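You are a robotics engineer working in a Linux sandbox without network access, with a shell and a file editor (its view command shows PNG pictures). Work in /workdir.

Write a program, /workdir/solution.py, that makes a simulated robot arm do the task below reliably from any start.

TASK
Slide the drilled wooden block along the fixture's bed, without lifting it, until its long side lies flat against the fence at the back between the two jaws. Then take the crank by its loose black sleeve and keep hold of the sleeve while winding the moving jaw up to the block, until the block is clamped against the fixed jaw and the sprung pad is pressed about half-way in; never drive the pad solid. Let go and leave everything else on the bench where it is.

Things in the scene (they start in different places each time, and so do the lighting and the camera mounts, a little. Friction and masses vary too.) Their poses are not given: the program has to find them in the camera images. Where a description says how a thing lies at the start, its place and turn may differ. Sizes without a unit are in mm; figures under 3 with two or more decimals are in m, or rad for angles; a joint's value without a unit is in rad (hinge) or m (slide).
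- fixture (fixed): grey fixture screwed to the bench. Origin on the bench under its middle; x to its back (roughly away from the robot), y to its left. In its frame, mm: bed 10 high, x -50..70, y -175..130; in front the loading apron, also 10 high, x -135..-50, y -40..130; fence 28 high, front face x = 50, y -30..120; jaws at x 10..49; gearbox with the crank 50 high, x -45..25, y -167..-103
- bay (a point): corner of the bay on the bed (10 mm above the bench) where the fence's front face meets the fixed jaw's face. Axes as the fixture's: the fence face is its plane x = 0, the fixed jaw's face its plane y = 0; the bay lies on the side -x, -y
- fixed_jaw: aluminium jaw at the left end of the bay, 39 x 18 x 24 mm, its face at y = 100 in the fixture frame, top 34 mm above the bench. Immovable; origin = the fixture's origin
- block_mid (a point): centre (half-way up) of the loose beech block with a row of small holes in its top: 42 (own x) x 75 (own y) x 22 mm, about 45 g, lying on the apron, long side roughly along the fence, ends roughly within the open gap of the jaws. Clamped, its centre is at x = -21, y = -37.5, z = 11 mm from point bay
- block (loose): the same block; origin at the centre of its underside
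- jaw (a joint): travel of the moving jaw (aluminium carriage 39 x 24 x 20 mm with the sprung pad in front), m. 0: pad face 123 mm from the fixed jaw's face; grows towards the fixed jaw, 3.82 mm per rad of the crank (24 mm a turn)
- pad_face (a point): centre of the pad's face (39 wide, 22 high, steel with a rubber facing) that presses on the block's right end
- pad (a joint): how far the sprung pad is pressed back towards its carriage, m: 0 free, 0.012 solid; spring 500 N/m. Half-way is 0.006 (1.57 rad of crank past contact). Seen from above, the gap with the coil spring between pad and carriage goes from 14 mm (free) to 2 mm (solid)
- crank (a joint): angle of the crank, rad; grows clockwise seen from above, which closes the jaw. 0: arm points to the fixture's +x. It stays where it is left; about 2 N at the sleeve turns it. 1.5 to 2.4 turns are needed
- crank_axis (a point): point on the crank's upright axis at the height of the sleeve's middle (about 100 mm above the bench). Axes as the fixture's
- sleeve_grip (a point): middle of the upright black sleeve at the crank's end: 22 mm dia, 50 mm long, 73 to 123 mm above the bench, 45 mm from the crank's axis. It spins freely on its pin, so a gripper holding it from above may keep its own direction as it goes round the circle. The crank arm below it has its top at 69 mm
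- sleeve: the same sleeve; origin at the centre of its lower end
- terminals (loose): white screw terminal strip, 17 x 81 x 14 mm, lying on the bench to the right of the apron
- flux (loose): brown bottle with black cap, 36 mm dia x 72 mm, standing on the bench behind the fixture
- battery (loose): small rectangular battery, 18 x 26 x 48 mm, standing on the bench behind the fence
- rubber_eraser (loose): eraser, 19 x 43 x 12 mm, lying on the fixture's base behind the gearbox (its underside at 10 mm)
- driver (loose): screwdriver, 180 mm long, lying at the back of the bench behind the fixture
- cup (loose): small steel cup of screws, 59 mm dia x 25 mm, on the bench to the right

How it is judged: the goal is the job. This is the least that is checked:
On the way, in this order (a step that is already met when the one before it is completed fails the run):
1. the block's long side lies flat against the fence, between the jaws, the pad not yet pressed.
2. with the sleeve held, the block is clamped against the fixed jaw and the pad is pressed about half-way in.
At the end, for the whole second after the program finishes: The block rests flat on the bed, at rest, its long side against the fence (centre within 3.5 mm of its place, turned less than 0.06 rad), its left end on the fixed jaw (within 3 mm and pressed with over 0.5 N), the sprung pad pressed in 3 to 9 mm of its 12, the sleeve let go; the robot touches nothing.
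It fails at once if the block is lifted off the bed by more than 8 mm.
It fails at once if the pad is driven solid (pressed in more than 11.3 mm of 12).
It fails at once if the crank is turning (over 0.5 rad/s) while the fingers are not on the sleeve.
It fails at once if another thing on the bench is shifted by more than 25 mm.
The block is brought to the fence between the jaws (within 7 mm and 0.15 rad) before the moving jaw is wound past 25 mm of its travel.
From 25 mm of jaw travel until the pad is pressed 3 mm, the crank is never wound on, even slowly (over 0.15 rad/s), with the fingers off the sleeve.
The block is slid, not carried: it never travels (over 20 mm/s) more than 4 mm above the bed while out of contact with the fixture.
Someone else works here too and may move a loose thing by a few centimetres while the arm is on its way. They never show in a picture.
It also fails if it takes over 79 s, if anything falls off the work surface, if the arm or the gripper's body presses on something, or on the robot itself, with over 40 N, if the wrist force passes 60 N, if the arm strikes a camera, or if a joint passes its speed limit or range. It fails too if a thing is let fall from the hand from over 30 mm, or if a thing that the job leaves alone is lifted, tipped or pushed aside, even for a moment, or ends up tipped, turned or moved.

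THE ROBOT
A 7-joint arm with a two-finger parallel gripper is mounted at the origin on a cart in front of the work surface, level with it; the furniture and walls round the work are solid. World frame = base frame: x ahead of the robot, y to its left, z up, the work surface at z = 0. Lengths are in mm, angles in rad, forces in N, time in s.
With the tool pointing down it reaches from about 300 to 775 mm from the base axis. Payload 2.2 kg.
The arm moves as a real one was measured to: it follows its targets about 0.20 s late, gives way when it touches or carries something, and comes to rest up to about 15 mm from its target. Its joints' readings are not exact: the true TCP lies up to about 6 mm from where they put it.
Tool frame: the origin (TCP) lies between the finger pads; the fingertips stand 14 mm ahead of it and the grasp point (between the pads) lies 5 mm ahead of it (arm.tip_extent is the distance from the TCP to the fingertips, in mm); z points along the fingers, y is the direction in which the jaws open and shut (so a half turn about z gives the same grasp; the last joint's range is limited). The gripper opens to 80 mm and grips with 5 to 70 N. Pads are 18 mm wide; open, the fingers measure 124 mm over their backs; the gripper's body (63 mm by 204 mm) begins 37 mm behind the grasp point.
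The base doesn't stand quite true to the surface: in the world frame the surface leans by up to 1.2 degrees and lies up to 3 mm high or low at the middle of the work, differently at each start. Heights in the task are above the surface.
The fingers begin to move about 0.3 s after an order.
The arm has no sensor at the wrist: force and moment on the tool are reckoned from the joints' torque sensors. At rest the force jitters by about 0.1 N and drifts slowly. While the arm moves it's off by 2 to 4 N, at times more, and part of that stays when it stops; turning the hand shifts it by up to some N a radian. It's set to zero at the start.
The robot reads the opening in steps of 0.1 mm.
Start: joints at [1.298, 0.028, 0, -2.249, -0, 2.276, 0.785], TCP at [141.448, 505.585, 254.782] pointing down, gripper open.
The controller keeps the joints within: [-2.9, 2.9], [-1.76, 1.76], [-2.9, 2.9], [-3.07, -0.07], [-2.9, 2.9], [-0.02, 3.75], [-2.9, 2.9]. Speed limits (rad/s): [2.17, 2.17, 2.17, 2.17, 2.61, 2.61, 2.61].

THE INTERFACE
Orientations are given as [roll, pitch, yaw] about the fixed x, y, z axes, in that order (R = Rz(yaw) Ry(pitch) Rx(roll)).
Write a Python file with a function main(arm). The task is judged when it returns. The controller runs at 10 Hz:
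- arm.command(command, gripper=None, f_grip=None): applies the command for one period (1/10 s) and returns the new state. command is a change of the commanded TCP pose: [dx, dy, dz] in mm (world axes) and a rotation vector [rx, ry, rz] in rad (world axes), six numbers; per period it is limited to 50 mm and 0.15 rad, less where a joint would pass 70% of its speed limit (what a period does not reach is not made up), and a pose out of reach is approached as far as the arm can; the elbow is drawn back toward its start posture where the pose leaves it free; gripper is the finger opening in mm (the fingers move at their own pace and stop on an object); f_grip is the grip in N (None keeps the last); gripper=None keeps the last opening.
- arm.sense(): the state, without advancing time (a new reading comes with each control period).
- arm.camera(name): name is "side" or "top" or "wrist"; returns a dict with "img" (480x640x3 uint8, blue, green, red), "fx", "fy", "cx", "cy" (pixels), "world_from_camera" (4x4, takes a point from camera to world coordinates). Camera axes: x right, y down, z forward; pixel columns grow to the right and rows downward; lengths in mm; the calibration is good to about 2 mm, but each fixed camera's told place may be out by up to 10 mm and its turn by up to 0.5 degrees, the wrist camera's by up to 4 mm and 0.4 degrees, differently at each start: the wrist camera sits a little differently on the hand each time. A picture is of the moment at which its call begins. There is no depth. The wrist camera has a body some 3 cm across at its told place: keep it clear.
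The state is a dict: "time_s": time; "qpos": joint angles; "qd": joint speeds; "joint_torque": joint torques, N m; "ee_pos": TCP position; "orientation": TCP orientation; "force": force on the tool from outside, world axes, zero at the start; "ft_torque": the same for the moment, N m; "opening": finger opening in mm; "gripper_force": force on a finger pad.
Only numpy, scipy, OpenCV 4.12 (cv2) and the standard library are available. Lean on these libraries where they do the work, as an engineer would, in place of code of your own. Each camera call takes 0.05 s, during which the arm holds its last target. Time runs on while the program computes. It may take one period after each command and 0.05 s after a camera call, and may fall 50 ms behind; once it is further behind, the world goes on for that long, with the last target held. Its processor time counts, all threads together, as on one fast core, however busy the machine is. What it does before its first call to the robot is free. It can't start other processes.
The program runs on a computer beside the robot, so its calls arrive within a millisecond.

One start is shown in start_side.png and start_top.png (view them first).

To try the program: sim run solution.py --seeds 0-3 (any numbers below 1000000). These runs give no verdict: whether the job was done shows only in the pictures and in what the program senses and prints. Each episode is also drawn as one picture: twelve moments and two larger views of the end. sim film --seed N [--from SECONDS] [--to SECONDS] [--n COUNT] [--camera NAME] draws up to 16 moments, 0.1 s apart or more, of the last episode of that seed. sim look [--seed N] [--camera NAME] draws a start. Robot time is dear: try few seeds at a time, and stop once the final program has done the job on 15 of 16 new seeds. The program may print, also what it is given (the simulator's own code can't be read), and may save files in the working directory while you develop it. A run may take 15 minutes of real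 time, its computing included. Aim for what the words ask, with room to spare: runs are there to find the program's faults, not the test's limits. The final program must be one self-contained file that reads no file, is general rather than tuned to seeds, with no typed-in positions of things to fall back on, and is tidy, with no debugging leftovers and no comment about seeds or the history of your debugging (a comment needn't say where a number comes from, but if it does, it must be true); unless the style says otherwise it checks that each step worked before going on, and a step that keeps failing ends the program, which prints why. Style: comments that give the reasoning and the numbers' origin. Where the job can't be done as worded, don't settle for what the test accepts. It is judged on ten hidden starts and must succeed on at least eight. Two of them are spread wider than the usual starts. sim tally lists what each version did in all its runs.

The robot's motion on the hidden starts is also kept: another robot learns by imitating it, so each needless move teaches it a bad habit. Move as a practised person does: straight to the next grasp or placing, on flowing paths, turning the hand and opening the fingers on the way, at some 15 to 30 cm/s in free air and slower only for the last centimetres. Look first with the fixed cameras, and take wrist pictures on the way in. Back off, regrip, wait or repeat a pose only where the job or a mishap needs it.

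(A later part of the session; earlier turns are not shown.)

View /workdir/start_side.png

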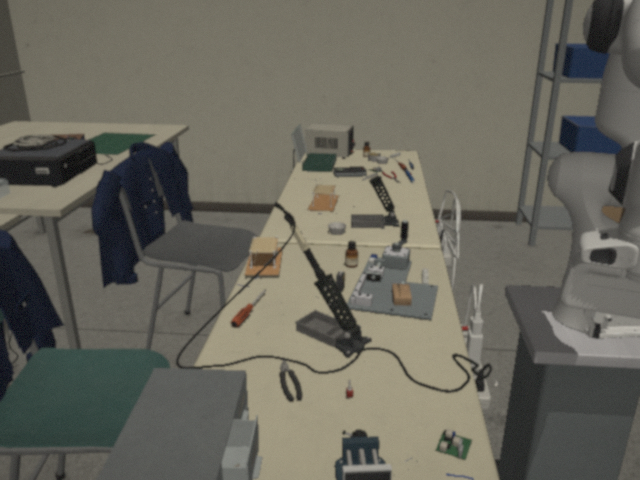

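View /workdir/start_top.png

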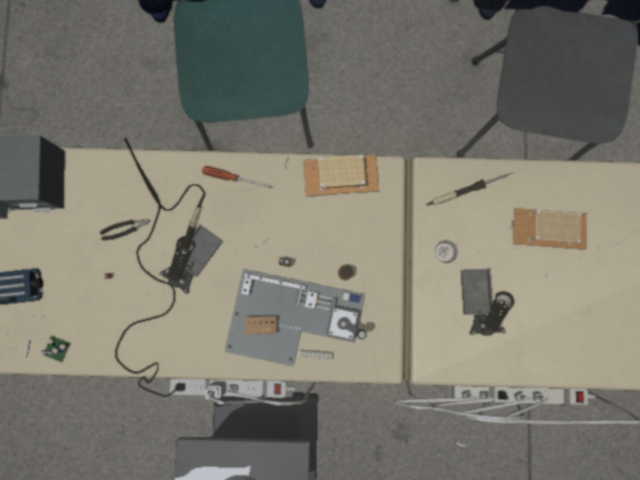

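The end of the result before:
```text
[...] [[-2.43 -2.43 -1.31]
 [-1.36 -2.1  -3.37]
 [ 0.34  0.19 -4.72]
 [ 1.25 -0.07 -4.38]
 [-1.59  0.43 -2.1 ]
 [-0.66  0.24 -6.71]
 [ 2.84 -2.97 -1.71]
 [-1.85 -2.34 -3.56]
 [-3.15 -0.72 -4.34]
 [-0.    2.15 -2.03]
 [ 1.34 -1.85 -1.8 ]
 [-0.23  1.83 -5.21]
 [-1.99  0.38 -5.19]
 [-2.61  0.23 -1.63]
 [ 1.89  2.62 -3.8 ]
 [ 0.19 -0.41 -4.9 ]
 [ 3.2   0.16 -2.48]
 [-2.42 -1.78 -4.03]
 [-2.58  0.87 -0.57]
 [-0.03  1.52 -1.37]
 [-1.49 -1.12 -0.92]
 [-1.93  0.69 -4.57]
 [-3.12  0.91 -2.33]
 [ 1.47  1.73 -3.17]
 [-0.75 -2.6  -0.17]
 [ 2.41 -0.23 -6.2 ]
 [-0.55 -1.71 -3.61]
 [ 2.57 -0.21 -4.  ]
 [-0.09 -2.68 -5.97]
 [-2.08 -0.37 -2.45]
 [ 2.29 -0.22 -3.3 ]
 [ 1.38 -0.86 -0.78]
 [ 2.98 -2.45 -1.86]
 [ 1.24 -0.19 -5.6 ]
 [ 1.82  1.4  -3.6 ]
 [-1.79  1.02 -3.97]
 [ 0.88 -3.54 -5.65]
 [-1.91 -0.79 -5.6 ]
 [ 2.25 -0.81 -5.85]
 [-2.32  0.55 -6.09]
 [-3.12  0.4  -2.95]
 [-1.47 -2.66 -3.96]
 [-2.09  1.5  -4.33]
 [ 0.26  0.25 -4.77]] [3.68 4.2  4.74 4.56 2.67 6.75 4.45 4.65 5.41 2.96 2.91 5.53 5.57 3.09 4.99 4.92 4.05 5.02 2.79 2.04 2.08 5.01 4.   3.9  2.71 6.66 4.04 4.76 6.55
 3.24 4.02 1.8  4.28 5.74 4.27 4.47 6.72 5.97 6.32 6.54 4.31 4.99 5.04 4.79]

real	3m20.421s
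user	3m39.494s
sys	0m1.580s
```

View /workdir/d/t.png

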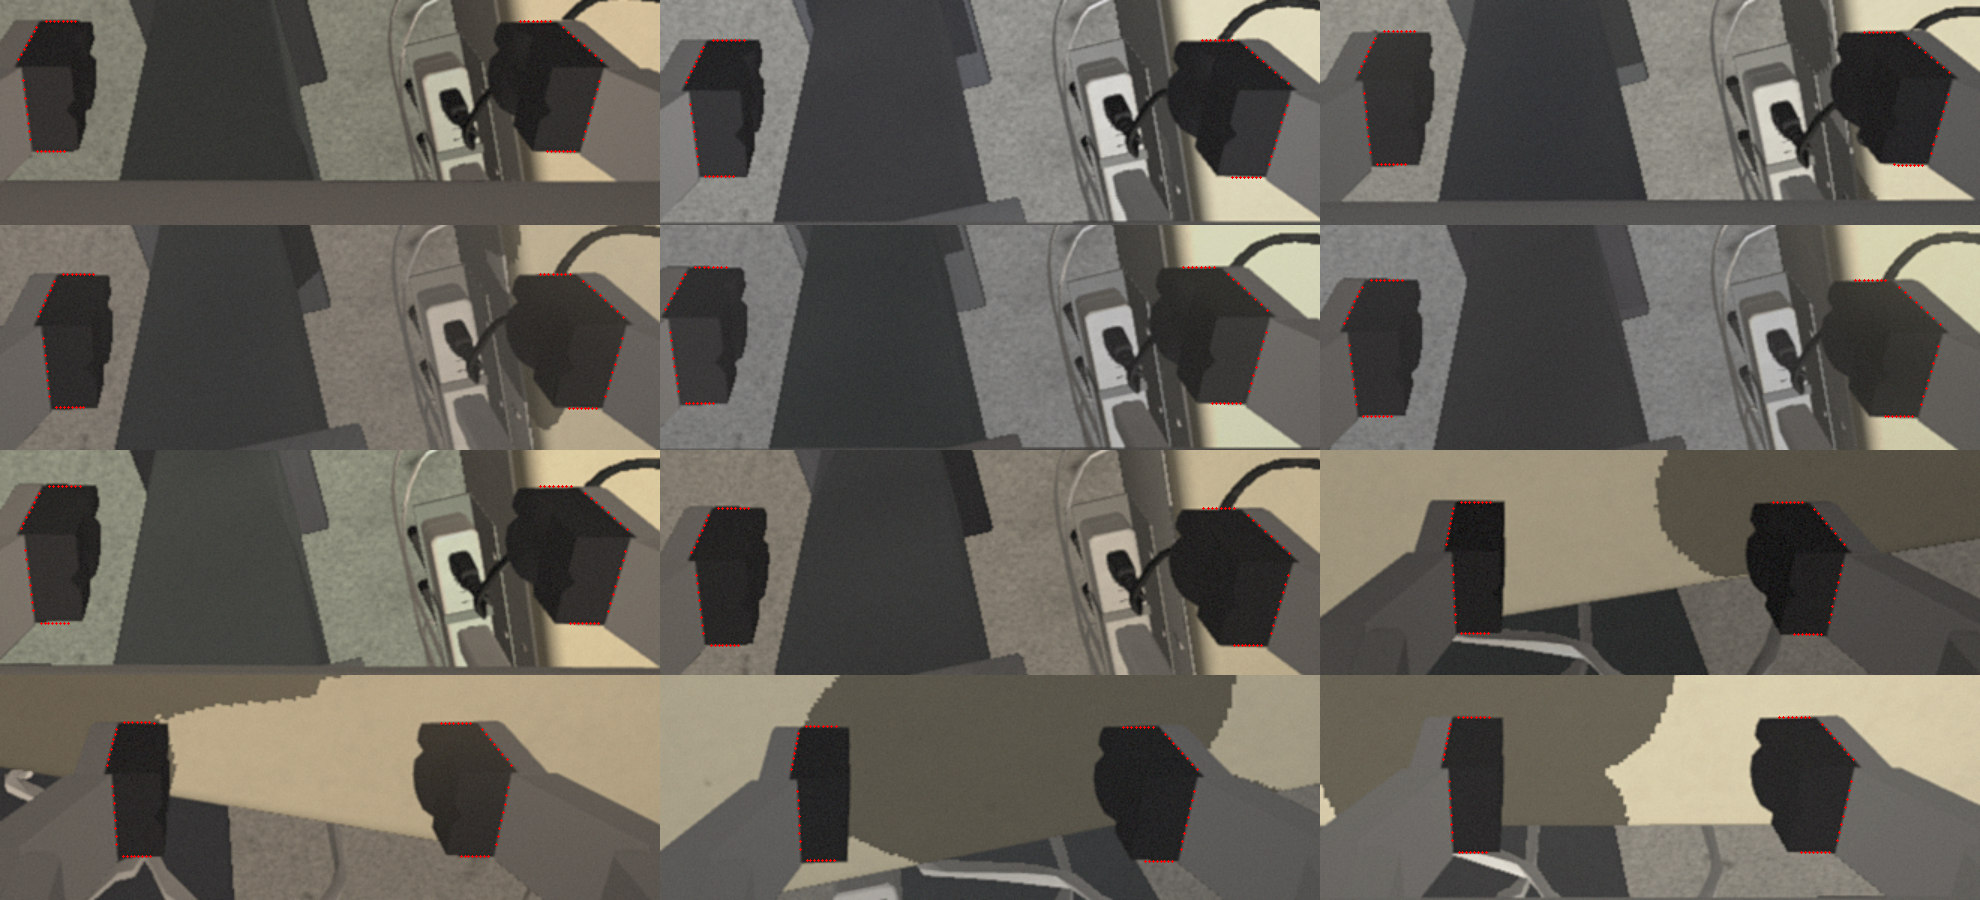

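```bash
cd /workdir; (seq 10 57 | xargs -P3 -I{} sim look --seed {} --camera top > d/looktop.txt; mkdir -p d/top; mv pics/look_* d/top/) >/dev/null 2>&1 &
cat > /workdir/solution.py <<'E'
"""Slide the block to the fixture's fence, then crank the jaw until the pad is half pressed.

The top camera finds the fixture, the block and the sleeve well enough to set off.  Wrist
pictures taken on the way refine them relative to the hand, which cancels the errors of the
joint readings.  The block is pushed with both fingertips, a finger near each end, so that it
follows the hand and ends square to the fence.  The pad's spring is far too weak to be felt at
the crank (3 N * 3.82 mm/rad / 45 mm = 0.25 N), so the turns are reckoned from the carriage's
place in the pictures.

Units: mm, rad, N, s.  Places are in the fixture's frame unless they are said to be in the world's.
"""
import cv2
import numpy as np
from scipy.interpolate import BSpline
from scipy.ndimage import gaussian_filter1d
from scipy.optimize import least_squares
from scipy.spatial.transform import Rotation

# Geometry from the task's description.  Outlines run clockwise seen from above.
BED = 10.0
PLATE = np.array([(70, 130), (70, -175), (-50, -175), (-50, -40), (-135, -40), (-135, 130)], float)
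FENCE_X, JAW_FRONT_X, FIXED_JAW_Y = 50.0, 10.0, 100.0
HALF_WIDTH, HALF_LENGTH, BLOCK_HEIGHT = 21.0, 37.5, 22.0
BLOCK = np.array([(1, 1), (1, -1), (-1, -1), (-1, 1)]) * (HALF_WIDTH, HALF_LENGTH)
SEATED_X = FENCE_X - HALF_WIDTH
OPEN_PAD_Y = FIXED_JAW_Y - 123.0                  # the pad's face at zero jaw travel
JAW_PER_RAD = 3.82
PAD_GOAL = 6.0
JAW_GOAL = 123.0 - 2 * HALF_LENGTH + PAD_GOAL     # travel at which the pad is half pressed
CRANK_AXIS = np.array([-10.0, -135.0])            # the middle of the gearbox
CRANK_RADIUS, SLEEVE_DIAMETER = 45.0, 22.0

# Geometry measured in wrist pictures.
CARRIAGE_SCREWS = np.array([(17.5, -58.0, 31.0), (42.0, -58.0, 31.0)])  # heads, at zero travel
CAP_Z = 125.0                                     # the steel cap on top of the sleeve
PAD_HALF_WIDTH = 8.6
# The black rim of a finger pad, as tool x, distance behind the gripping face, tool z.
PAD_RIM = np.array([[(8.4, 1.0, 10.0), (8.4, 9.0, 10.0)], [(8.4, 9.0, 10.0), (8.7, 8.9, -4.7)],
                    [(8.7, 7.7, -4.7), (-8.6, 7.7, -4.7)], [(-8.6, 7.7, -4.7), (-8.6, 1.0, -4.7)]])

# Choices.
OPENING = 44.0        # both fingers bear inside the block's length, and clear the sleeve by 11 a side
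TIP_CLEARANCE = 7.0   # fingertips above the bed: they push low, and the arm may sag a few mm
STAND_OFF = 14.0      # fingers to block as they come down behind it
LANE = (46.0, 53.0)   # block centres that clear the fixed jaw by 9 and a jaw at 25 travel by 6
GRIP_Z = 108.0        # pads near the sleeve's middle, the gripper's body 15 above the cap
CARRY_Z = 175.0       # fingertips well above the cap
GRIP_FORCE = 30.0
FREE_SPEED, PUSH_SPEED, CRANK_SPEED = 270.0, 100.0, 120.0
PERIOD, LAG = 0.1, 0.2
TRIES = 3


class Failure(Exception):
    """A step that can't be made to work."""


def pose(x, y, z, yaw):
    return moved(np.eye(4), np.array([x, y, z, 0.0, 0.0, yaw]))


def moved(frame, change):
    """The frame shifted by change[:3] and turned by change[3:], in its own axes."""
    step = np.eye(4)
    step[:3, :3] = cv2.Rodrigues(change[3:])[0]
    step[:3, 3] = change[:3]
    return frame @ step


def apply(frame, points):
    return np.asarray(points, float) @ frame[:3, :3].T + frame[:3, 3]


def heading(frame):
    return np.arctan2(frame[1, 0], frame[0, 0])


def wrap(angle, period=2 * np.pi):
    return (angle + period / 2) % period - period / 2


def unit(angle):
    return np.stack([np.cos(angle), np.sin(angle)], -1)


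def ring(radius, count=12):
    return np.c_[radius * unit(np.arange(count) * 2 * np.pi / count), np.zeros(count)]


def sleeve_at(crank):
    """The crank's angle grows clockwise."""
    return CRANK_AXIS + CRANK_RADIUS * unit(-crank)


# ---------------------------------------------------------------------------------- vision
# Colours are logarithms, so a shadow leaves the differences between channels nearly unchanged.

def brightness(colour):
    return colour.mean(-1)


def blueness(colour):
    return colour[..., 0] - (colour[..., 1] + colour[..., 2]) / 2


def redness(colour):
    return colour[..., 2] - colour[..., 1]


def saturate(value, half):
    return value / (np.abs(value) + half)


def plate_edge(step):
    """The plate is bluer than the bench; it is also darker, which helps where colour washes out."""
    return saturate(blueness(step), 0.15) + 0.4 * saturate(-brightness(step), 0.25)


def block_edge(step):
    return saturate(redness(step), 0.2)


class View:
    """One picture with its calibration."""

    LOG = np.log(np.arange(256, dtype=np.float32) + 8)   # the 8 tames the noise in black parts

    def __init__(self, camera, world_from_camera=None):
        self.colour = cv2.GaussianBlur(cv2.LUT(camera["img"], self.LOG), (3, 3), 0.6)
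        self.focal = np.array([camera["fx"], camera["fy"]])
        self.centre = np.array([camera["cx"], camera["cy"]])
        self.eye = camera["world_from_camera"] if world_from_camera is None else world_from_camera
        self.from_world = np.linalg.inv(self.eye)

    def project(self, frame, points):
        seen = apply(self.from_world @ frame, points)
        return seen[..., :2] / np.maximum(seen[..., 2:], 1.0) * self.focal + self.centre

    def contains(self, pixels, margin=3):
        size = np.array(self.colour.shape[1::-1])
        return np.all((pixels > margin) & (pixels < size - 1 - margin), -1)

    def sample(self, pixels):
        """Colours at a two-dimensional array of pixels."""
        return cv2.remap(self.colour, pixels.astype(np.float32), None, cv2.INTER_LINEAR,
                         borderMode=cv2.BORDER_REPLICATE)

    def plan(self, frame, xs, ys, z):
        """The plane at height z resampled to a grid (rows along x), and which cells are in view."""
        grid = np.stack(np.meshgrid(xs, ys, [z], indexing="ij"), -1)[:, :, 0]
        pixels = self.project(frame, grid)
        return self.sample(pixels), self.contains(pixels)

    def inward(self, frame, points, tangents):
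        """Pixels of points on a clockwise outline, and unit normals that point inside it."""
        pixels = self.project(frame, points)
        along = self.project(frame, points + tangents) - pixels
        along /= np.linalg.norm(along, axis=1, keepdims=True) + 1e-9
        return pixels, np.c_[-along[:, 1], along[:, 0]]


def silhouette(view, frame, outline, height, spacing, feet):
    """Points and tangents on a prism's silhouette: the foot of a side that faces the camera
    (left out unless `feet`), the top edge of any other."""
    eye = apply(np.linalg.inv(frame), view.eye[:3, 3])[:2]
    points, tangents = [], []
    for a, b in zip(outline, np.roll(outline, -1, 0)):
        length = np.linalg.norm(b - a)
        along = (b - a) / length
        facing = (eye - a) @ (-along[1], along[0]) > 0
        if feet or not facing:
            for s in np.arange(3.0, length - 3.0, spacing):
                points.append([*(a + s * along), 0.0 if facing else height])
                tangents.append([*along, 0.0])
    return np.reshape(points, (-1, 3)), np.reshape(tangents, (-1, 3))


def fit_prism(view, frame, outline, height, strength, doubt, reaches, spacing, feet=True):
    """Move a prism's frame until its silhouette lies on the picture's edges.

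    `doubt` is the frame's uncertainty in its six freedoms; `reaches` are the ever shorter
    distances over which edges are sought.  Returns the frame and the points that met an edge.
    """
    change = np.zeros(6)
    for reach in reaches:
        current = moved(frame, change * doubt)
        points, tangents = silhouette(view, current, outline, height, spacing, feet)
        pixels, normals = view.inward(current, points, tangents)
        shown = view.contains(pixels)
        if shown.sum() < 12:
            return frame, points[:0]
        points, pixels, normals = points[shown], pixels[shown], normals[shown]
        per_mm = view.focal[0] / np.median(apply(view.from_world @ current, points)[:, 2])
        span = max(reach * per_mm, 2.0)
        offsets = np.arange(-span, span + 0.1, 0.5)
        profile = view.sample(pixels[:, None] + offsets[:, None] * normals[:, None])
        # 7.5 scales the derivative of a slightly blurred step to about the step's height.
        score = strength(7.5 * gaussian_filter1d(profile, 2.0, axis=1, order=1, mode="nearest"))
        found = score.max(1) > 0.35
        if found.sum() < 12:
            return frame, points[:0]
        edges = (pixels + offsets[score.argmax(1), None] * normals)[found]
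        points, normals = points[found], normals[found]

        def misses(change):
            return ((view.project(moved(frame, change * doubt), points) - edges) * normals).sum(1)

        def residuals(change):
            # Far misses are shadows or things in front, so their pull is capped.  Neighbouring
            # points err together, so a point counts as good to 2 pixels only.
            miss = misses(change)
            return np.r_[miss / np.hypot(1.0, 2.5 * miss / span) / 2.0, change]

        change = least_squares(residuals, change, method="lm", ftol=1e-3, diff_step=None).x
    return moved(frame, change * doubt), points[np.abs(misses(change)) < max(1.0, 0.6 * per_mm)]


def search_plate(view):
    """The fixture's frame to a few mm: the place and turn at which an L-shaped band inside the
    plate's outline differs most from the band outside it, anywhere within the arm's reach."""
    cell, half = 4.0, 55
    xs, ys = np.arange(100.0, 1000.0, cell), np.arange(-700.0, 600.0, cell)
    blue = blueness(view.plan(np.eye(4), xs, ys, BED)[0])
    blue = np.clip(blue, *np.percentile(blue, (5, 95)))      # a vivid thing mustn't outvote the shape
    band = np.ones((9, 9), np.uint8)
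    best = (-np.inf,)
    for yaw in np.arange(-0.9, 0.91, 0.05):                  # its back is roughly away from the robot
        corners = PLATE @ pose(0, 0, 0, yaw)[:2, :2].T / cell + half
        mask = np.zeros((2 * half + 1,) * 2, np.uint8)
        cv2.fillPoly(mask, [np.round(corners[:, ::-1] * 16).astype(np.int32)], 1, shift=4)
        inner, outer = mask - cv2.erode(mask, band), cv2.dilate(mask, band) - mask
        template = (inner / inner.sum() - outer / outer.sum()).astype(np.float32)
        _, score, _, (col, row) = cv2.minMaxLoc(cv2.matchTemplate(blue, template, cv2.TM_CCORR))
        best = max(best, (score, xs[row + half], ys[col + half], yaw))
    return pose(best[1], best[2], 0.0, best[3])


def search_block(view, fixture):
    """Rough (x, y, yaw) of the block: the red blob of its size on or about the plate."""
    cell = 2.0
    xs, ys = np.arange(-190.0, 66.0, cell), np.arange(-90.0, 170.0, cell)
    colour, shown = view.plan(fixture, xs, ys, BED + BLOCK_HEIGHT)
    if shown.mean() < 0.1:
        return None
    red = cv2.blur(redness(colour), (3, 3))
    # Beech is some 0.3 redder than the plate and 0.2 redder than the bench: cut 0.1 below the wood.
    wood = np.sort(red[shown])[-200]
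    mask = cv2.morphologyEx(((red > wood - 0.1) & shown).astype(np.uint8), cv2.MORPH_OPEN, np.ones((3, 3)))
    blobs = cv2.findContours(mask, cv2.RETR_EXTERNAL, cv2.CHAIN_APPROX_SIMPLE)[0]
    if not blobs:
        return None
    (col, row), (a, b), turn = cv2.minAreaRect(max(blobs, key=cv2.contourArea))
    if not (30 < min(a, b) * cell < 70 and 60 < max(a, b) * cell < 105):   # its sides may show too
        return None
    yaw = wrap(-np.radians(turn) + (0.0 if a > b else np.pi / 2), np.pi)
    return np.array([xs[0] + row * cell, ys[0] + col * cell, yaw])


def find_block(view, fixture, guess):
    """(x, y, yaw) of the block, fitted from a guess; None unless two sides at least are clear."""
    # Near the fence the block's foot may be hidden, so there only its top edges are used.
    frame, hits = fit_prism(view, fixture @ pose(*guess[:2], BED, guess[2]), BLOCK, BLOCK_HEIGHT, block_edge,
                            np.array([10, 10, 1, 0.002, 0.002, 0.2]), (12, 5, 2), 2.0, feet=guess[0] < 10)
    on_ends = np.isclose(np.abs(hits[:, 1]), HALF_LENGTH)
    if on_ends.sum() < 12 or (~on_ends).sum() < 22:
        return None
    frame = np.linalg.inv(fixture) @ frame
    return np.array([frame[0, 3], frame[1, 3], heading(frame)])


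def spot_contrast(view, frame, centres, inside, outside):
    """How much brighter than its surround a disc at each centre is; 0 where it is out of view."""
    disc, surround = view.project(frame, centres[:, None] + inside), view.project(frame, centres[:, None] + outside)
    contrast = brightness(view.sample(disc)).mean(1) - brightness(view.sample(surround)).mean(1)
    return np.where(view.contains(surround).all(1), contrast, 0.0)


def find_jaw(view, fixture):
    """The jaw's travel, from the two dark screw heads on the carriage; None if they aren't clear."""
    travels = np.arange(-6.0, JAW_GOAL + 8.0, 0.2)
    angles = np.arange(16) * np.pi / 8
    rim = np.c_[unit(angles), np.zeros(16)]
    scores = []
    for screw in CARRIAGE_SCREWS:
        centres = (screw + np.outer(travels, (0, 1, 0)))[:, None]
        inside, outside = view.project(fixture, centres + 2.6 * rim), view.project(fixture, centres + 5.4 * rim)
        step = brightness(view.sample(outside) - view.sample(inside))
        scores.append(saturate(step, 0.2).mean(1) * view.contains(outside).all(1))
    score = np.minimum(*scores)
    peak = score.argmax()
    if score[peak] < 0.4:
        return None
    crest = (score > 0.8 * score[peak]) & (np.abs(travels - travels[peak]) < 3)
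    return travels[crest].mean()


def find_cap(view, fixture, cranks, radii):
    """Where the sleeve's grey cap is, sought at the given crank angles and radii, and its score."""
    centres = (CRANK_AXIS + radii[:, None, None] * unit(-cranks)).reshape(-1, 2)
    centres = np.c_[centres, np.full(len(centres), CAP_Z)][:, None]
    rim = ring(1.0, 24)
    inside, outside = view.project(fixture, centres + 6.8 * rim), view.project(fixture, centres + 9.6 * rim)
    step = brightness(view.sample(inside) - view.sample(outside))
    score = saturate(step, 0.3).mean(1) * view.contains(outside).all(1)
    return centres[score.argmax(), 0, :2], score.max()


def mount_error(view, tool, opening):
    """How far the finger pads appear from where they are, in the tool's axes: the wrist
    camera's told place is out by just that much."""
    points, tangents = [], []
    for side in (1, -1):
        for a, b in (PAD_RIM + (0, opening / 2, 0)) * (1, side, 1):
            for share in np.linspace(0.15, 0.85, 6):
                points.append(a + share * (b - a))
                tangents.append(side * (a - b) / 10)
    points = np.array(points)
    normals = view.inward(tool, points, np.array(tangents))[1]
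    best = np.zeros(3)
    for reach, count, width in ((4.8, 13, 2.5), (0.8, 9, 1.0)):
        axis = np.linspace(-reach, reach, count)
        shifts = best + np.stack(np.meshgrid(axis, axis, axis), -1).reshape(-1, 3)
        pixels = view.project(tool, points + shifts[:, None])
        step = brightness(view.sample(pixels - width * normals) - view.sample(pixels + width * normals))
        score = saturate(step, 0.3).mean(1)
        best = shifts[score.argmax()]
    return best, score.max()
E
cat > t1.py <<'E'
from solution import *
import pickle,glob,time
np.set_printoptions(precision=3, suppress=True,linewidth=170)
def toolof(s):
    T=np.eye(4);T[:3,:3]=Rotation.from_euler('xyz',s['orientation']).as_matrix();T[:3,3]=s['ee_pos'];return T
for f in sorted(glob.glob('d/p1_*')):
    d=pickle.load(open(f,'rb'));t=time.time();v=View(d['top']);F=search_plate(v)
    F,h=fit_prism(v,F,PLATE,BED,plate_edge,np.array([5,5,.5,.002,.002,.05]),(10,4),4.)
    g=search_block(v,F);b=find_block(v,F,g);cap,sc=find_cap(v,F,np.arange(0,6.28,.02),np.array([43.,45,47]));cr=-np.arctan2(*(cap-CRANK_AXIS)[::-1])%(2*np.pi)
    print(f,F[:3,3],heading(F),len(h),g,b,cap,sc,'jaw from crank',cr*3.82,time.time()-t)
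    first=True
    for c,s in d['pics'][1:]:
        t=time.time();T=toolof(s);m,ms=mount_error(View(c),T,s['opening']);t1=time.time()
        W=c['world_from_camera'].copy();W[:3,3]-=T[:3,:3]@m;v=View(c,W)
        F,h=fit_prism(v,F,PLATE,BED,plate_edge,np.array([15,15,4,.015,.015,.03]) if first else np.array([3,3,1.5,.005,.005,.01]),(28,10,4,2) if first else (8,3,1.5),4.);first=False
        t2=time.time();g=search_block(v,F);bb=find_block(v,F,b if g is None else g);t3=time.time()
        cap,sc=find_cap(v,F,cr+np.arange(-.2,.2,.01),np.arange(40,50,.5))
        print(m,'%.2f'%ms,F[:3,3],Rotation.from_matrix(F[:3,:3]).as_euler('xyz'),len(h),g,bb,find_jaw(v,F),cap,'%.2f'%sc,np.diff([t,t1,t2,t3,time.time()]))
E
OMP_NUM_THREADS=1 python3 t1.py
```

```text
Traceback (most recent call last):
  File "/workdir/t1.py", line 7, in <module>
    d=pickle.load(open(f,'rb'));t=time.time();v=View(d['top']);F=search_plate(v)
                                                                 ~~~~~~~~~~~~^^^
  File "/workdir/solution.py", line 233, in search_plate
    _, score, _, (col, row) = cv2.minMaxLoc(cv2.matchTemplate(blue, template, cv2.TM_CCORR))
                                            ~~~~~~~~~~~~~~~~~^^^^^^^^^^^^^^^^^^^^^^^^^^^^^^
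cv2.error: OpenCV(4.12.0) /io/opencv/modules/imgproc/src/templmatch.cpp:1168: error: (-215:Assertion failed) (depth == CV_8U || depth == CV_32F) && type == _templ.type() && _img.dims() <= 2 in function 'matchTemplate'
```

```bash
cd /workdir; sed -i 's/blue = np.clip(blue, \*np.percentile(blue, (5, 95)))      #/blue = np.clip(blue, *np.percentile(blue, (5, 95)).tolist())   #/' solution.py; OMP_NUM_THREADS=1 python3 t1.py
```

```text
d/p1_550_124.pkl [ 547.703 -126.264    0.029] -0.16027363252823454 239 [-65.118  50.529  -0.245] [-65.067  51.067  -0.266] [ -50.29  -155.042] 0.451619 jaw from crank 10.2376 0.16344356536865234
[ 1.6  5.2 -2.8] 0.07 [ 535.716 -125.517   -2.903] [ 0.003 -0.004 -0.141] 118 [-65.438  51.622  -0.271] [-65.221  50.647  -0.267] None [ -41.561 -159.575] 0.00 [0.03  0.037 0.03  0.012]
[ 4.  -3.8  4.4] 0.07 [ 530.554 -131.357   -2.112] [ 0.003 -0.002 -0.133] 100 [-63.83   49.094  -0.278] [-63.56   49.796  -0.275] None [ -41.561 -159.575] 0.00 [0.042 0.042 0.031 0.01 ]
[ 3.   4.2 -2.6] 0.06 [ 533.793 -125.5     -2.917] [ 0.003 -0.003 -0.141] 125 [-65.038  51.192  -0.266] [-65.012  51.12   -0.266] None [ -41.561 -159.575] 0.00 [0.027 0.037 0.026 0.012]
[-3.4 -1.6 -1. ] 0.13 [ 539.694 -131.387   -1.336] [ 0.003 -0.001 -0.139] 106 [-64.954  51.169  -0.266] [-64.92   51.069  -0.27 ] None [ -41.561 -159.575] 0.00 [0.04  0.041 0.028 0.012]
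[4.8 2.2 4. ] 0.13 [ 542.826 -127.306    3.577] [ 0.004  0.003 -0.14 ] 47 [-75.338  51.092  -0.266] [-75.254  51.097  -0.267] None [ -41.561 -159.575] 0.00 [0.038 0.035 0.03  0.012]
[ 3.4 -3.6  4.2] 0.10 [ 535.398 -119.242    4.063] [ 0.003  0.002 -0.146] 40 [-61.382  35.099  -0.254] [-68.418  34.67   -0.256] 36.60000000000004 [ -41.561 -159.575] 0.00 [0.031 0.046 0.032 0.012]
[-4.8 -3.2 -1.6] 0.07 [ 540.939 -120.036   -0.097] [ 0.003 -0.002 -0.142] 100 [-61.135  33.498  -0.263] [-66.284  35.015  -0.267] -5.1 [ -41.561 -159.575] -0.00 [0.039 0.06  0.037 0.012]
[ 4.4 -4.8  3.6] 0.08 [ 540.939 -120.036   -0.097] [ 0.003 -0.002 -0.142] 0 [-74.838  31.592  -0.266] [-80.239  36.347  -0.267] None [ -51.308 -150.153] 0.24 [0.032 0.025 0.03  0.012]
d/p1_550_64.pkl [550.472 -63.733  -0.081] 0.22281123486261062 242 [-74.123  44.047  -0.042] [-74.111  44.939  -0.044] [ -43.393 -162.091] 0.26741526 jaw from crank 9.3972 0.11645174026489258
[ 4.8 -1.6  2.6] 0.06 [550.431 -75.563   4.408] [-0.002  0.007  0.25 ] 114 [-74.51   45.324  -0.059] [-74.444  44.302  -0.055] None [ -35.437 -165.87 ] -0.00 [0.039 0.056 0.032 0.013]
[-1.4 -4.2  1.2] 0.08 [556.215 -76.929   3.055] [-0.002  0.006  0.249] 126 [-74.403  44.745  -0.055] [-74.379  44.699  -0.054] None [ -35.437 -165.87 ] -0.00 [0.034 0.03  0.022 0.01 ]
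[3.2 5.6 2.4] 0.09 [552.033 -78.002   3.528] [-0.002  0.007  0.251] 61 [-74.234  54.791  -0.055] [-74.138  54.676  -0.056] None [ -35.437 -165.87 ] -0.00 [0.029 0.023 0.021 0.011]
[-1.2  3.4  2. ] 0.05 [555.171 -69.121   3.616] [-0.002  0.008  0.251] 99 [-74.3    44.9    -0.059] [-74.326  44.785  -0.055] None [ -35.437 -165.87 ] -0.00 [0.047 0.04  0.021 0.01 ]
[ 4.4  0.8 -4.6] 0.03 [551.107 -72.932  -1.643] [-0.     0.004  0.25 ] 74 [-74.296  45.384  -0.053] [-74.377  44.893  -0.054] None [ -35.437 -165.87 ] -0.00 [0.031 0.029 0.026 0.009]
[ 4.6 -5.2 -1.8] 0.05 [552.512 -82.454   0.859] [0.002 0.012 0.25 ] 127 [-69.  48.   0.] [-76.434  45.111  -0.057] None [ -35.437 -165.87 ] -0.00 [0.041 0.045 0.028 0.01 ]
[ 2.6  2.8 -2.6] 0.06 [550.013 -74.496  -0.51 ] [0.003 0.015 0.25 ] 199 [-71.058  44.948  -0.055] [-75.245  45.154  -0.058] 9.600000000000014 [ -35.437 -165.87 ] -0.00 [0.032 0.04  0.031 0.013]
[1.  3.6 3.8] 0.08 [548.194 -74.906   5.606] [0.004 0.02  0.249] 160 [-71.  41.   0.] [-76.17   46.574  -0.055] 12.000000000000016 [ -43.12  -162.424] 0.13 [0.03  0.043 0.034 0.013]
d/p1_562_60.pkl [560.93  -60.099   0.02 ] -0.19797515286803702 244 [-58.02   54.14    0.142] [-58.206  55.225   0.138] [  27.641 -159.661] 0.54051596 jaw from crank 2.2155999999999993 0.15379953384399414
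[-2.4 -1.8 -1.8] 0.08 [555.765 -63.484   2.568] [ 0.     0.002 -0.169] 116 [-58.018  55.134   0.136] [-57.935  54.501   0.134] None [  27.147 -149.837] -0.00 [0.03  0.034 0.02  0.01 ]
[ 5.  -2.   2.4] 0.04 [547.205 -62.05    4.182] [ 0.001  0.004 -0.167] 112 [-57.59   53.921   0.133] [-57.562  53.948   0.134] None [  27.147 -149.837] -0.00 [0.025 0.038 0.02  0.012]
[-3.2 -5.2  4. ] 0.10 [554.34  -66.17    4.835] [ 0.     0.006 -0.164] 100 [-57.004  53.533   0.133] [-56.901  53.619   0.127] None [  27.147 -149.837] 0.00 [0.025 0.042 0.022 0.009]
[-3.8  4.4 -3.2] 0.07 [558.144 -58.085   1.875] [ 0.002  0.004 -0.169] 107 [-58.174  54.613   0.136] [-58.176  54.598   0.137] None [  27.147 -149.837] 0.00 [0.022 0.028 0.026 0.01 ]
[ 4.4 -1.8  4.4] 0.11 [558.004 -60.436   2.194] [ 0.002  0.005 -0.169] 29 [-66.3    50.1     0.142] [-66.315  51.224   0.137] None [  27.147 -149.837] 0.00 [0.024 0.053 0.028 0.012]
[ 4.2 -2.6  2.8] 0.07 [550.765 -64.601   3.548] [ 0.001  0.007 -0.169] 50 [-58.24   49.68    0.142] [-63.415  51.075   0.143] None [  27.147 -149.837] 0.00 [0.029 0.046 0.032 0.018]
[ 3.8 -1.4  3.2] 0.04 [546.94  -64.969   8.515] [ 0.006  0.01  -0.171] 186 [-55.64   54.48    0.142] [-59.459  55.242   0.14 ] 0.8000000000000059 [  27.147 -149.837] -0.00 [0.035 0.051 0.034 0.014]
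[-2.2 -5.  -2.4] 0.08 [548.741 -69.15    4.643] [ 0.004  0.006 -0.171] 165 [-54.6    49.2     0.142] [-58.941  55.852   0.146] 3.1000000000000085 [  30.146 -157.456] 0.42 [0.033 0.052 0.047 0.014]
d/p1_570_92.pkl [568.748 -90.996  -0.016] 0.06402787868630924 244 [-82.321  44.859  -0.205] [-82.212  45.502  -0.205] [ -50.683 -154.232] 0.41170892 jaw from crank 10.314000000000002 0.16878151893615723
[-4.4  4.  -5.6] 0.16 [572.67  -77.275  -7.721] [ 0.002 -0.011  0.083] 120 [-82.07   45.265  -0.205] [-82.326  44.836  -0.204] None [ -42.046 -158.939] -0.00 [0.04  0.052 0.031 0.014]
[-4.4  4.  -5.4] 0.16 [572.051 -78.118  -7.804] [ 0.002 -0.011  0.082] 124 [-81.967  44.993  -0.204] [-82.064  44.881  -0.206] None [ -42.046 -158.939] -0.00 [0.034 0.036 0.031 0.014]
[3.2 5.4 1.2] 0.09 [563.949 -75.437  -6.055] [ 0.003 -0.009  0.089] 101 [-81.474  43.724  -0.205] [-81.391  43.727  -0.211] None [ -42.046 -158.939] -0.00 [0.033 0.048 0.032 0.014]
[-0.8 -1.2 -1.4] 0.10 [569.611 -82.841  -3.854] [ 0.002 -0.007  0.085] 107 [-81.96   44.992  -0.205] [-82.054  44.875  -0.207] None [ -42.046 -158.939] -0.00 [0.035 0.04  0.032 0.015]
[-4.6 -3.6 -5.6] 0.07 [574.198 -84.932  -7.194] [ 0.001 -0.011  0.086] 91 [-82.038  44.808  -0.197] [-82.109  44.838  -0.206] None [ -42.046 -158.939] -0.00 [0.033 0.038 0.032 0.014]
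[ 3.  -4.   3.8] 0.09 [568.781 -83.838  -7.443] [ 0.002 -0.012  0.084] 94 [-88.885  34.577  -0.197] [-93.677  35.594  -0.206] None [ -42.046 -158.939] 0.00 [0.033 0.053 0.05  0.014]
[-5.6  3.2 -4.8] 0.07 [572.292 -81.911  -5.215] [ 0.003 -0.014  0.082] 194 [-77.847  44.135  -0.205] [-83.093  45.359  -0.204] 10.000000000000014 [ -42.046 -158.939] -0.00 [0.033 0.044 0.041 0.013]
[-4.8  5.4 -5.6] 0.17 [568.256 -80.518  -5.415] [ 0.002 -0.013  0.082] 165 [-76.923  40.385  -0.197] [-83.329  46.561  -0.199] 12.700000000000017 [ -45.982 -155.678] 0.21 [0.03  0.045 0.035 0.013]
```

```bash
cd /workdir; sed -i 's|side \* (a - b) / 10|side * (b - a) / 10|' solution.py; sleep 60; OMP_NUM_THREADS=1 python3 t1.py
```

```text
d/p1_550_124.pkl [ 547.703 -126.264    0.029] -0.16027363252823454 239 [-65.118  50.529  -0.245] [-65.067  51.067  -0.266] [ -50.29  -155.042] 0.451619 jaw from crank 10.2376 0.15306496620178223
[-3.2  0.4  0.6] 0.66 [ 540.147 -130.653    0.001] [ 0.001 -0.001 -0.141] 118 [-65.369  51.646  -0.266] [-65.271  50.604  -0.269] None [ -41.561 -159.575] 0.00 [0.033 0.043 0.02  0.009]
[-3.2  0.4  0.6] 0.66 [ 539.028 -130.403    0.173] [ 0.001 -0.001 -0.141] 130 [-65.085  51.023  -0.266] [-65.045  50.984  -0.266] None [ -41.561 -159.575] 0.00 [0.032 0.024 0.019 0.009]
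[-3.2  0.4  0.6] 0.65 [ 539.317 -130.149    0.006] [ 0.002 -0.001 -0.142] 124 [-65.085  51.023  -0.266] [-65.077  51.01   -0.265] None [ -41.561 -159.575] 0.00 [0.029 0.025 0.024 0.009]
[-3.   0.4  0.6] 0.68 [ 539.725 -129.374    0.422] [ 0.003 -0.001 -0.14 ] 107 [-65.146  51.131  -0.266] [-65.087  50.966  -0.269] None [ -41.561 -159.575] 0.00 [0.035 0.037 0.029 0.012]
[-3.2  0.4  0.6] 0.68 [ 540.588 -128.855    0.54 ] [ 0.004 -0.001 -0.138] 89 [-65.038  51.192  -0.266] [-65.147  51.073  -0.269] None [ -41.561 -159.575] 0.00 [0.031 0.031 0.022 0.012]
[-3.   0.4  0.6] 0.66 [ 539.952 -131.872    1.31 ] [ 0.003 -0.    -0.14 ] 92 [-60.191  51.267  -0.255] [-67.697  50.775  -0.262] None [ -41.561 -159.575] -0.00 [0.031 0.033 0.032 0.013]
[-3.   0.4  0.6] 0.70 [ 537.506 -132.473    0.963] [ 0.007  0.    -0.141] 204 [-61.546  50.331  -0.266] [-66.485  51.702  -0.27 ] 10.000000000000014 [ -41.561 -159.575] -0.00 [0.035 0.031 0.033 0.012]
[-3.2  0.4  0.8] 0.69 [ 534.913 -132.68     0.88 ] [ 0.007  0.001 -0.142] 159 [-60.592  47.162  -0.266] [-66.108  52.32   -0.247] 12.100000000000016 [ -46.766 -159.172] 0.24 [0.032 0.036 0.04  0.012]
d/p1_550_64.pkl [550.472 -63.733  -0.081] 0.22281123486261062 242 [-74.123  44.047  -0.042] [-74.111  44.939  -0.044] [ -43.393 -162.091] 0.26741526 jaw from crank 9.3972 0.12436437606811523
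[-1.4 -2.6 -0.4] 0.65 [556.691 -74.797   1.684] [-0.001  0.005  0.249] 114 [-74.507  45.383  -0.059] [-74.411  44.356  -0.054] None [ -35.437 -165.87 ] -0.00 [0.031 0.038 0.023 0.011]
[-1.6 -2.6 -0.4] 0.65 [556.067 -75.4     1.296] [-0.001  0.005  0.249] 126 [-74.4    44.8    -0.055] [-74.379  44.747  -0.055] None [ -35.437 -165.87 ] -0.00 [0.04  0.027 0.019 0.009]
[-1.4 -2.6 -0.4] 0.59 [555.989 -75.324   1.273] [-0.001  0.005  0.251] 119 [-74.268  44.909  -0.053] [-74.138  44.781  -0.056] None [ -35.437 -165.87 ] -0.00 [0.033 0.024 0.02  0.01 ]
[-1.6 -2.6 -0.4] 0.65 [556.926 -74.799   1.431] [-0.001  0.007  0.252] 98 [-74.228  44.902  -0.055] [-74.255  44.741  -0.056] None [ -35.437 -165.87 ] -0.00 [0.039 0.027 0.02  0.009]
[-1.4 -2.6 -0.4] 0.65 [557.407 -74.784   1.618] [0.    0.008 0.251] 75 [-74.309  45.122  -0.053] [-74.325  44.824  -0.055] None [ -35.437 -165.87 ] -0.00 [0.03  0.025 0.022 0.009]
[-1.4 -2.6 -0.4] 0.60 [557.723 -78.397   2.109] [0.002 0.015 0.25 ] 134 [-69.  48.   0.] [-76.529  45.145  -0.058] None [ -35.437 -165.87 ] 0.00 [0.033 0.033 0.024 0.01 ]
[-1.4 -2.6 -0.4] 0.66 [555.074 -78.845   1.583] [0.002 0.016 0.25 ] 199 [-71.178  44.788  -0.055] [-75.318  45.081  -0.057] 9.600000000000014 [ -35.437 -165.87 ] -0.00 [0.03  0.031 0.028 0.009]
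[-1.4 -2.6 -0.4] 0.64 [552.041 -80.313   2.03 ] [0.002 0.018 0.249] 159 [-71.  41.   0.] [-76.036  46.307  -0.054] 11.600000000000016 [ -42.462 -162.431] 0.13 [0.035 0.033 0.025 0.01 ]
d/p1_562_60.pkl [560.93  -60.099   0.02 ] -0.19797515286803702 244 [-58.02   54.14    0.142] [-58.206  55.225   0.138] [  27.641 -159.661] 0.54051596 jaw from crank 2.2155999999999993 0.10497045516967773
[-2.2  1.4 -0.8] 0.68 [555.874 -60.278   3.431] [ 0.     0.003 -0.168] 116 [-58.006  55.045   0.136] [-57.942  54.487   0.134] None [  27.147 -149.837] 0.00 [0.025 0.031 0.019 0.009]
[-2.2  1.4 -0.8] 0.68 [555.112 -60.867   3.537] [ 0.     0.003 -0.171] 131 [-58.118  54.529   0.136] [-58.089  54.631   0.136] None [  27.147 -149.837] -0.00 [0.021 0.029 0.021 0.01 ]
[-2.2  1.4 -0.8] 0.69 [555.306 -60.847   3.951] [ 0.001  0.004 -0.17 ] 126 [-58.008  54.726   0.136] [-58.019  54.558   0.135] None [  27.147 -149.837] -0.00 [0.024 0.025 0.022 0.009]
[-2.   1.4 -0.8] 0.68 [555.784 -60.59    4.192] [ 0.002  0.004 -0.169] 107 [-58.08   54.56    0.142] [-58.123  54.612   0.136] None [  27.147 -149.837] 0.00 [0.025 0.024 0.021 0.009]
[-2.2  1.4 -0.8] 0.66 [556.545 -60.389   4.237] [ 0.004  0.005 -0.166] 86 [-58.087  54.655   0.133] [-58.093  54.625   0.134] None [  27.147 -149.837] 0.00 [0.025 0.024 0.025 0.009]
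[-2.   1.4 -1. ] 0.60 [556.45  -62.836   2.276] [ 0.003  0.003 -0.171] 94 [-55.284  51.557   0.149] [-61.771  52.354   0.145] 42.100000000000044 [  27.147 -149.837] -0.00 [0.023 0.042 0.029 0.01 ]
[-2.   1.4 -0.8] 0.66 [553.164 -63.513   4.925] [ 0.008  0.006 -0.17 ] 186 [-55.22   54.54    0.142] [-59.256  55.304   0.14 ] 1.1000000000000063 [  27.147 -149.837] -0.00 [0.03  0.042 0.031 0.013]
[-2.2  1.6 -0.6] 0.69 [550.082 -62.534   5.585] [ 0.007  0.008 -0.17 ] 162 [-54.78   49.46    0.142] [-59.501  56.091   0.144] 3.3000000000000087 [  29.486 -157.608] 0.42 [0.027 0.048 0.035 0.012]
d/p1_570_92.pkl [568.748 -90.996  -0.016] 0.06402787868630924 244 [-82.321  44.859  -0.205] [-82.212  45.502  -0.205] [ -50.683 -154.232] 0.41170892 jaw from crank 10.314000000000002 0.1453845500946045
[ 0.2  0.2 -1.2] 0.68 [568.532 -81.528  -3.712] [ 0.001 -0.007  0.083] 120 [-82.11   45.273  -0.205] [-82.361  44.909  -0.205] None [ -42.046 -158.939] -0.00 [0.036 0.049 0.029 0.013]
[ 0.2  0.2 -1.2] 0.68 [567.653 -81.96   -3.773] [ 0.002 -0.008  0.083] 126 [-82.034  44.835  -0.204] [-82.184  44.833  -0.206] None [ -42.046 -158.939] -0.00 [0.029 0.034 0.029 0.012]
[ 0.2  0.2 -1.2] 0.68 [567.856 -81.87   -3.614] [ 0.002 -0.008  0.083] 126 [-82.05   45.011  -0.207] [-82.055  44.845  -0.205] None [ -42.046 -158.939] -0.00 [0.029 0.032 0.028 0.012]
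[ 0.2  0.2 -1.2] 0.71 [568.645 -81.59   -3.304] [ 0.002 -0.008  0.084] 107 [-82.16   45.033  -0.205] [-82.146  44.906  -0.205] None [ -42.046 -158.939] -0.00 [0.029 0.034 0.027 0.013]
[ 0.2  0.2 -1.2] 0.70 [569.35  -81.331  -2.985] [ 0.002 -0.009  0.085] 92 [-82.101  45.021  -0.207] [-82.209  44.884  -0.205] None [ -42.046 -158.939] -0.00 [0.029 0.031 0.03  0.013]
[ 0.2  0.2 -1.2] 0.65 [569.302 -84.725  -1.654] [ 0.003 -0.01   0.084] 137 [-76.538  42.308  -0.197] [-84.702  44.637  -0.203] 50.28333333333339 [ -42.046 -158.939] -0.00 [0.029 0.037 0.034 0.012]
[ 0.2  0.2 -1.2] 0.68 [566.564 -85.087  -1.725] [ 0.003 -0.013  0.082] 195 [-77.847  44.135  -0.205] [-83.121  45.364  -0.204] 10.100000000000014 [ -42.046 -158.939] -0.00 [0.03  0.044 0.041 0.013]
[ 0.2  0.2 -1.2] 0.70 [563.454 -85.844  -1.076] [ 0.003 -0.012  0.081] 164 [-77.329  40.438  -0.207] [-83.478  46.429  -0.199] 12.900000000000016 [ -45.982 -155.678] 0.22 [0.029 0.042 0.034 0.012]
```

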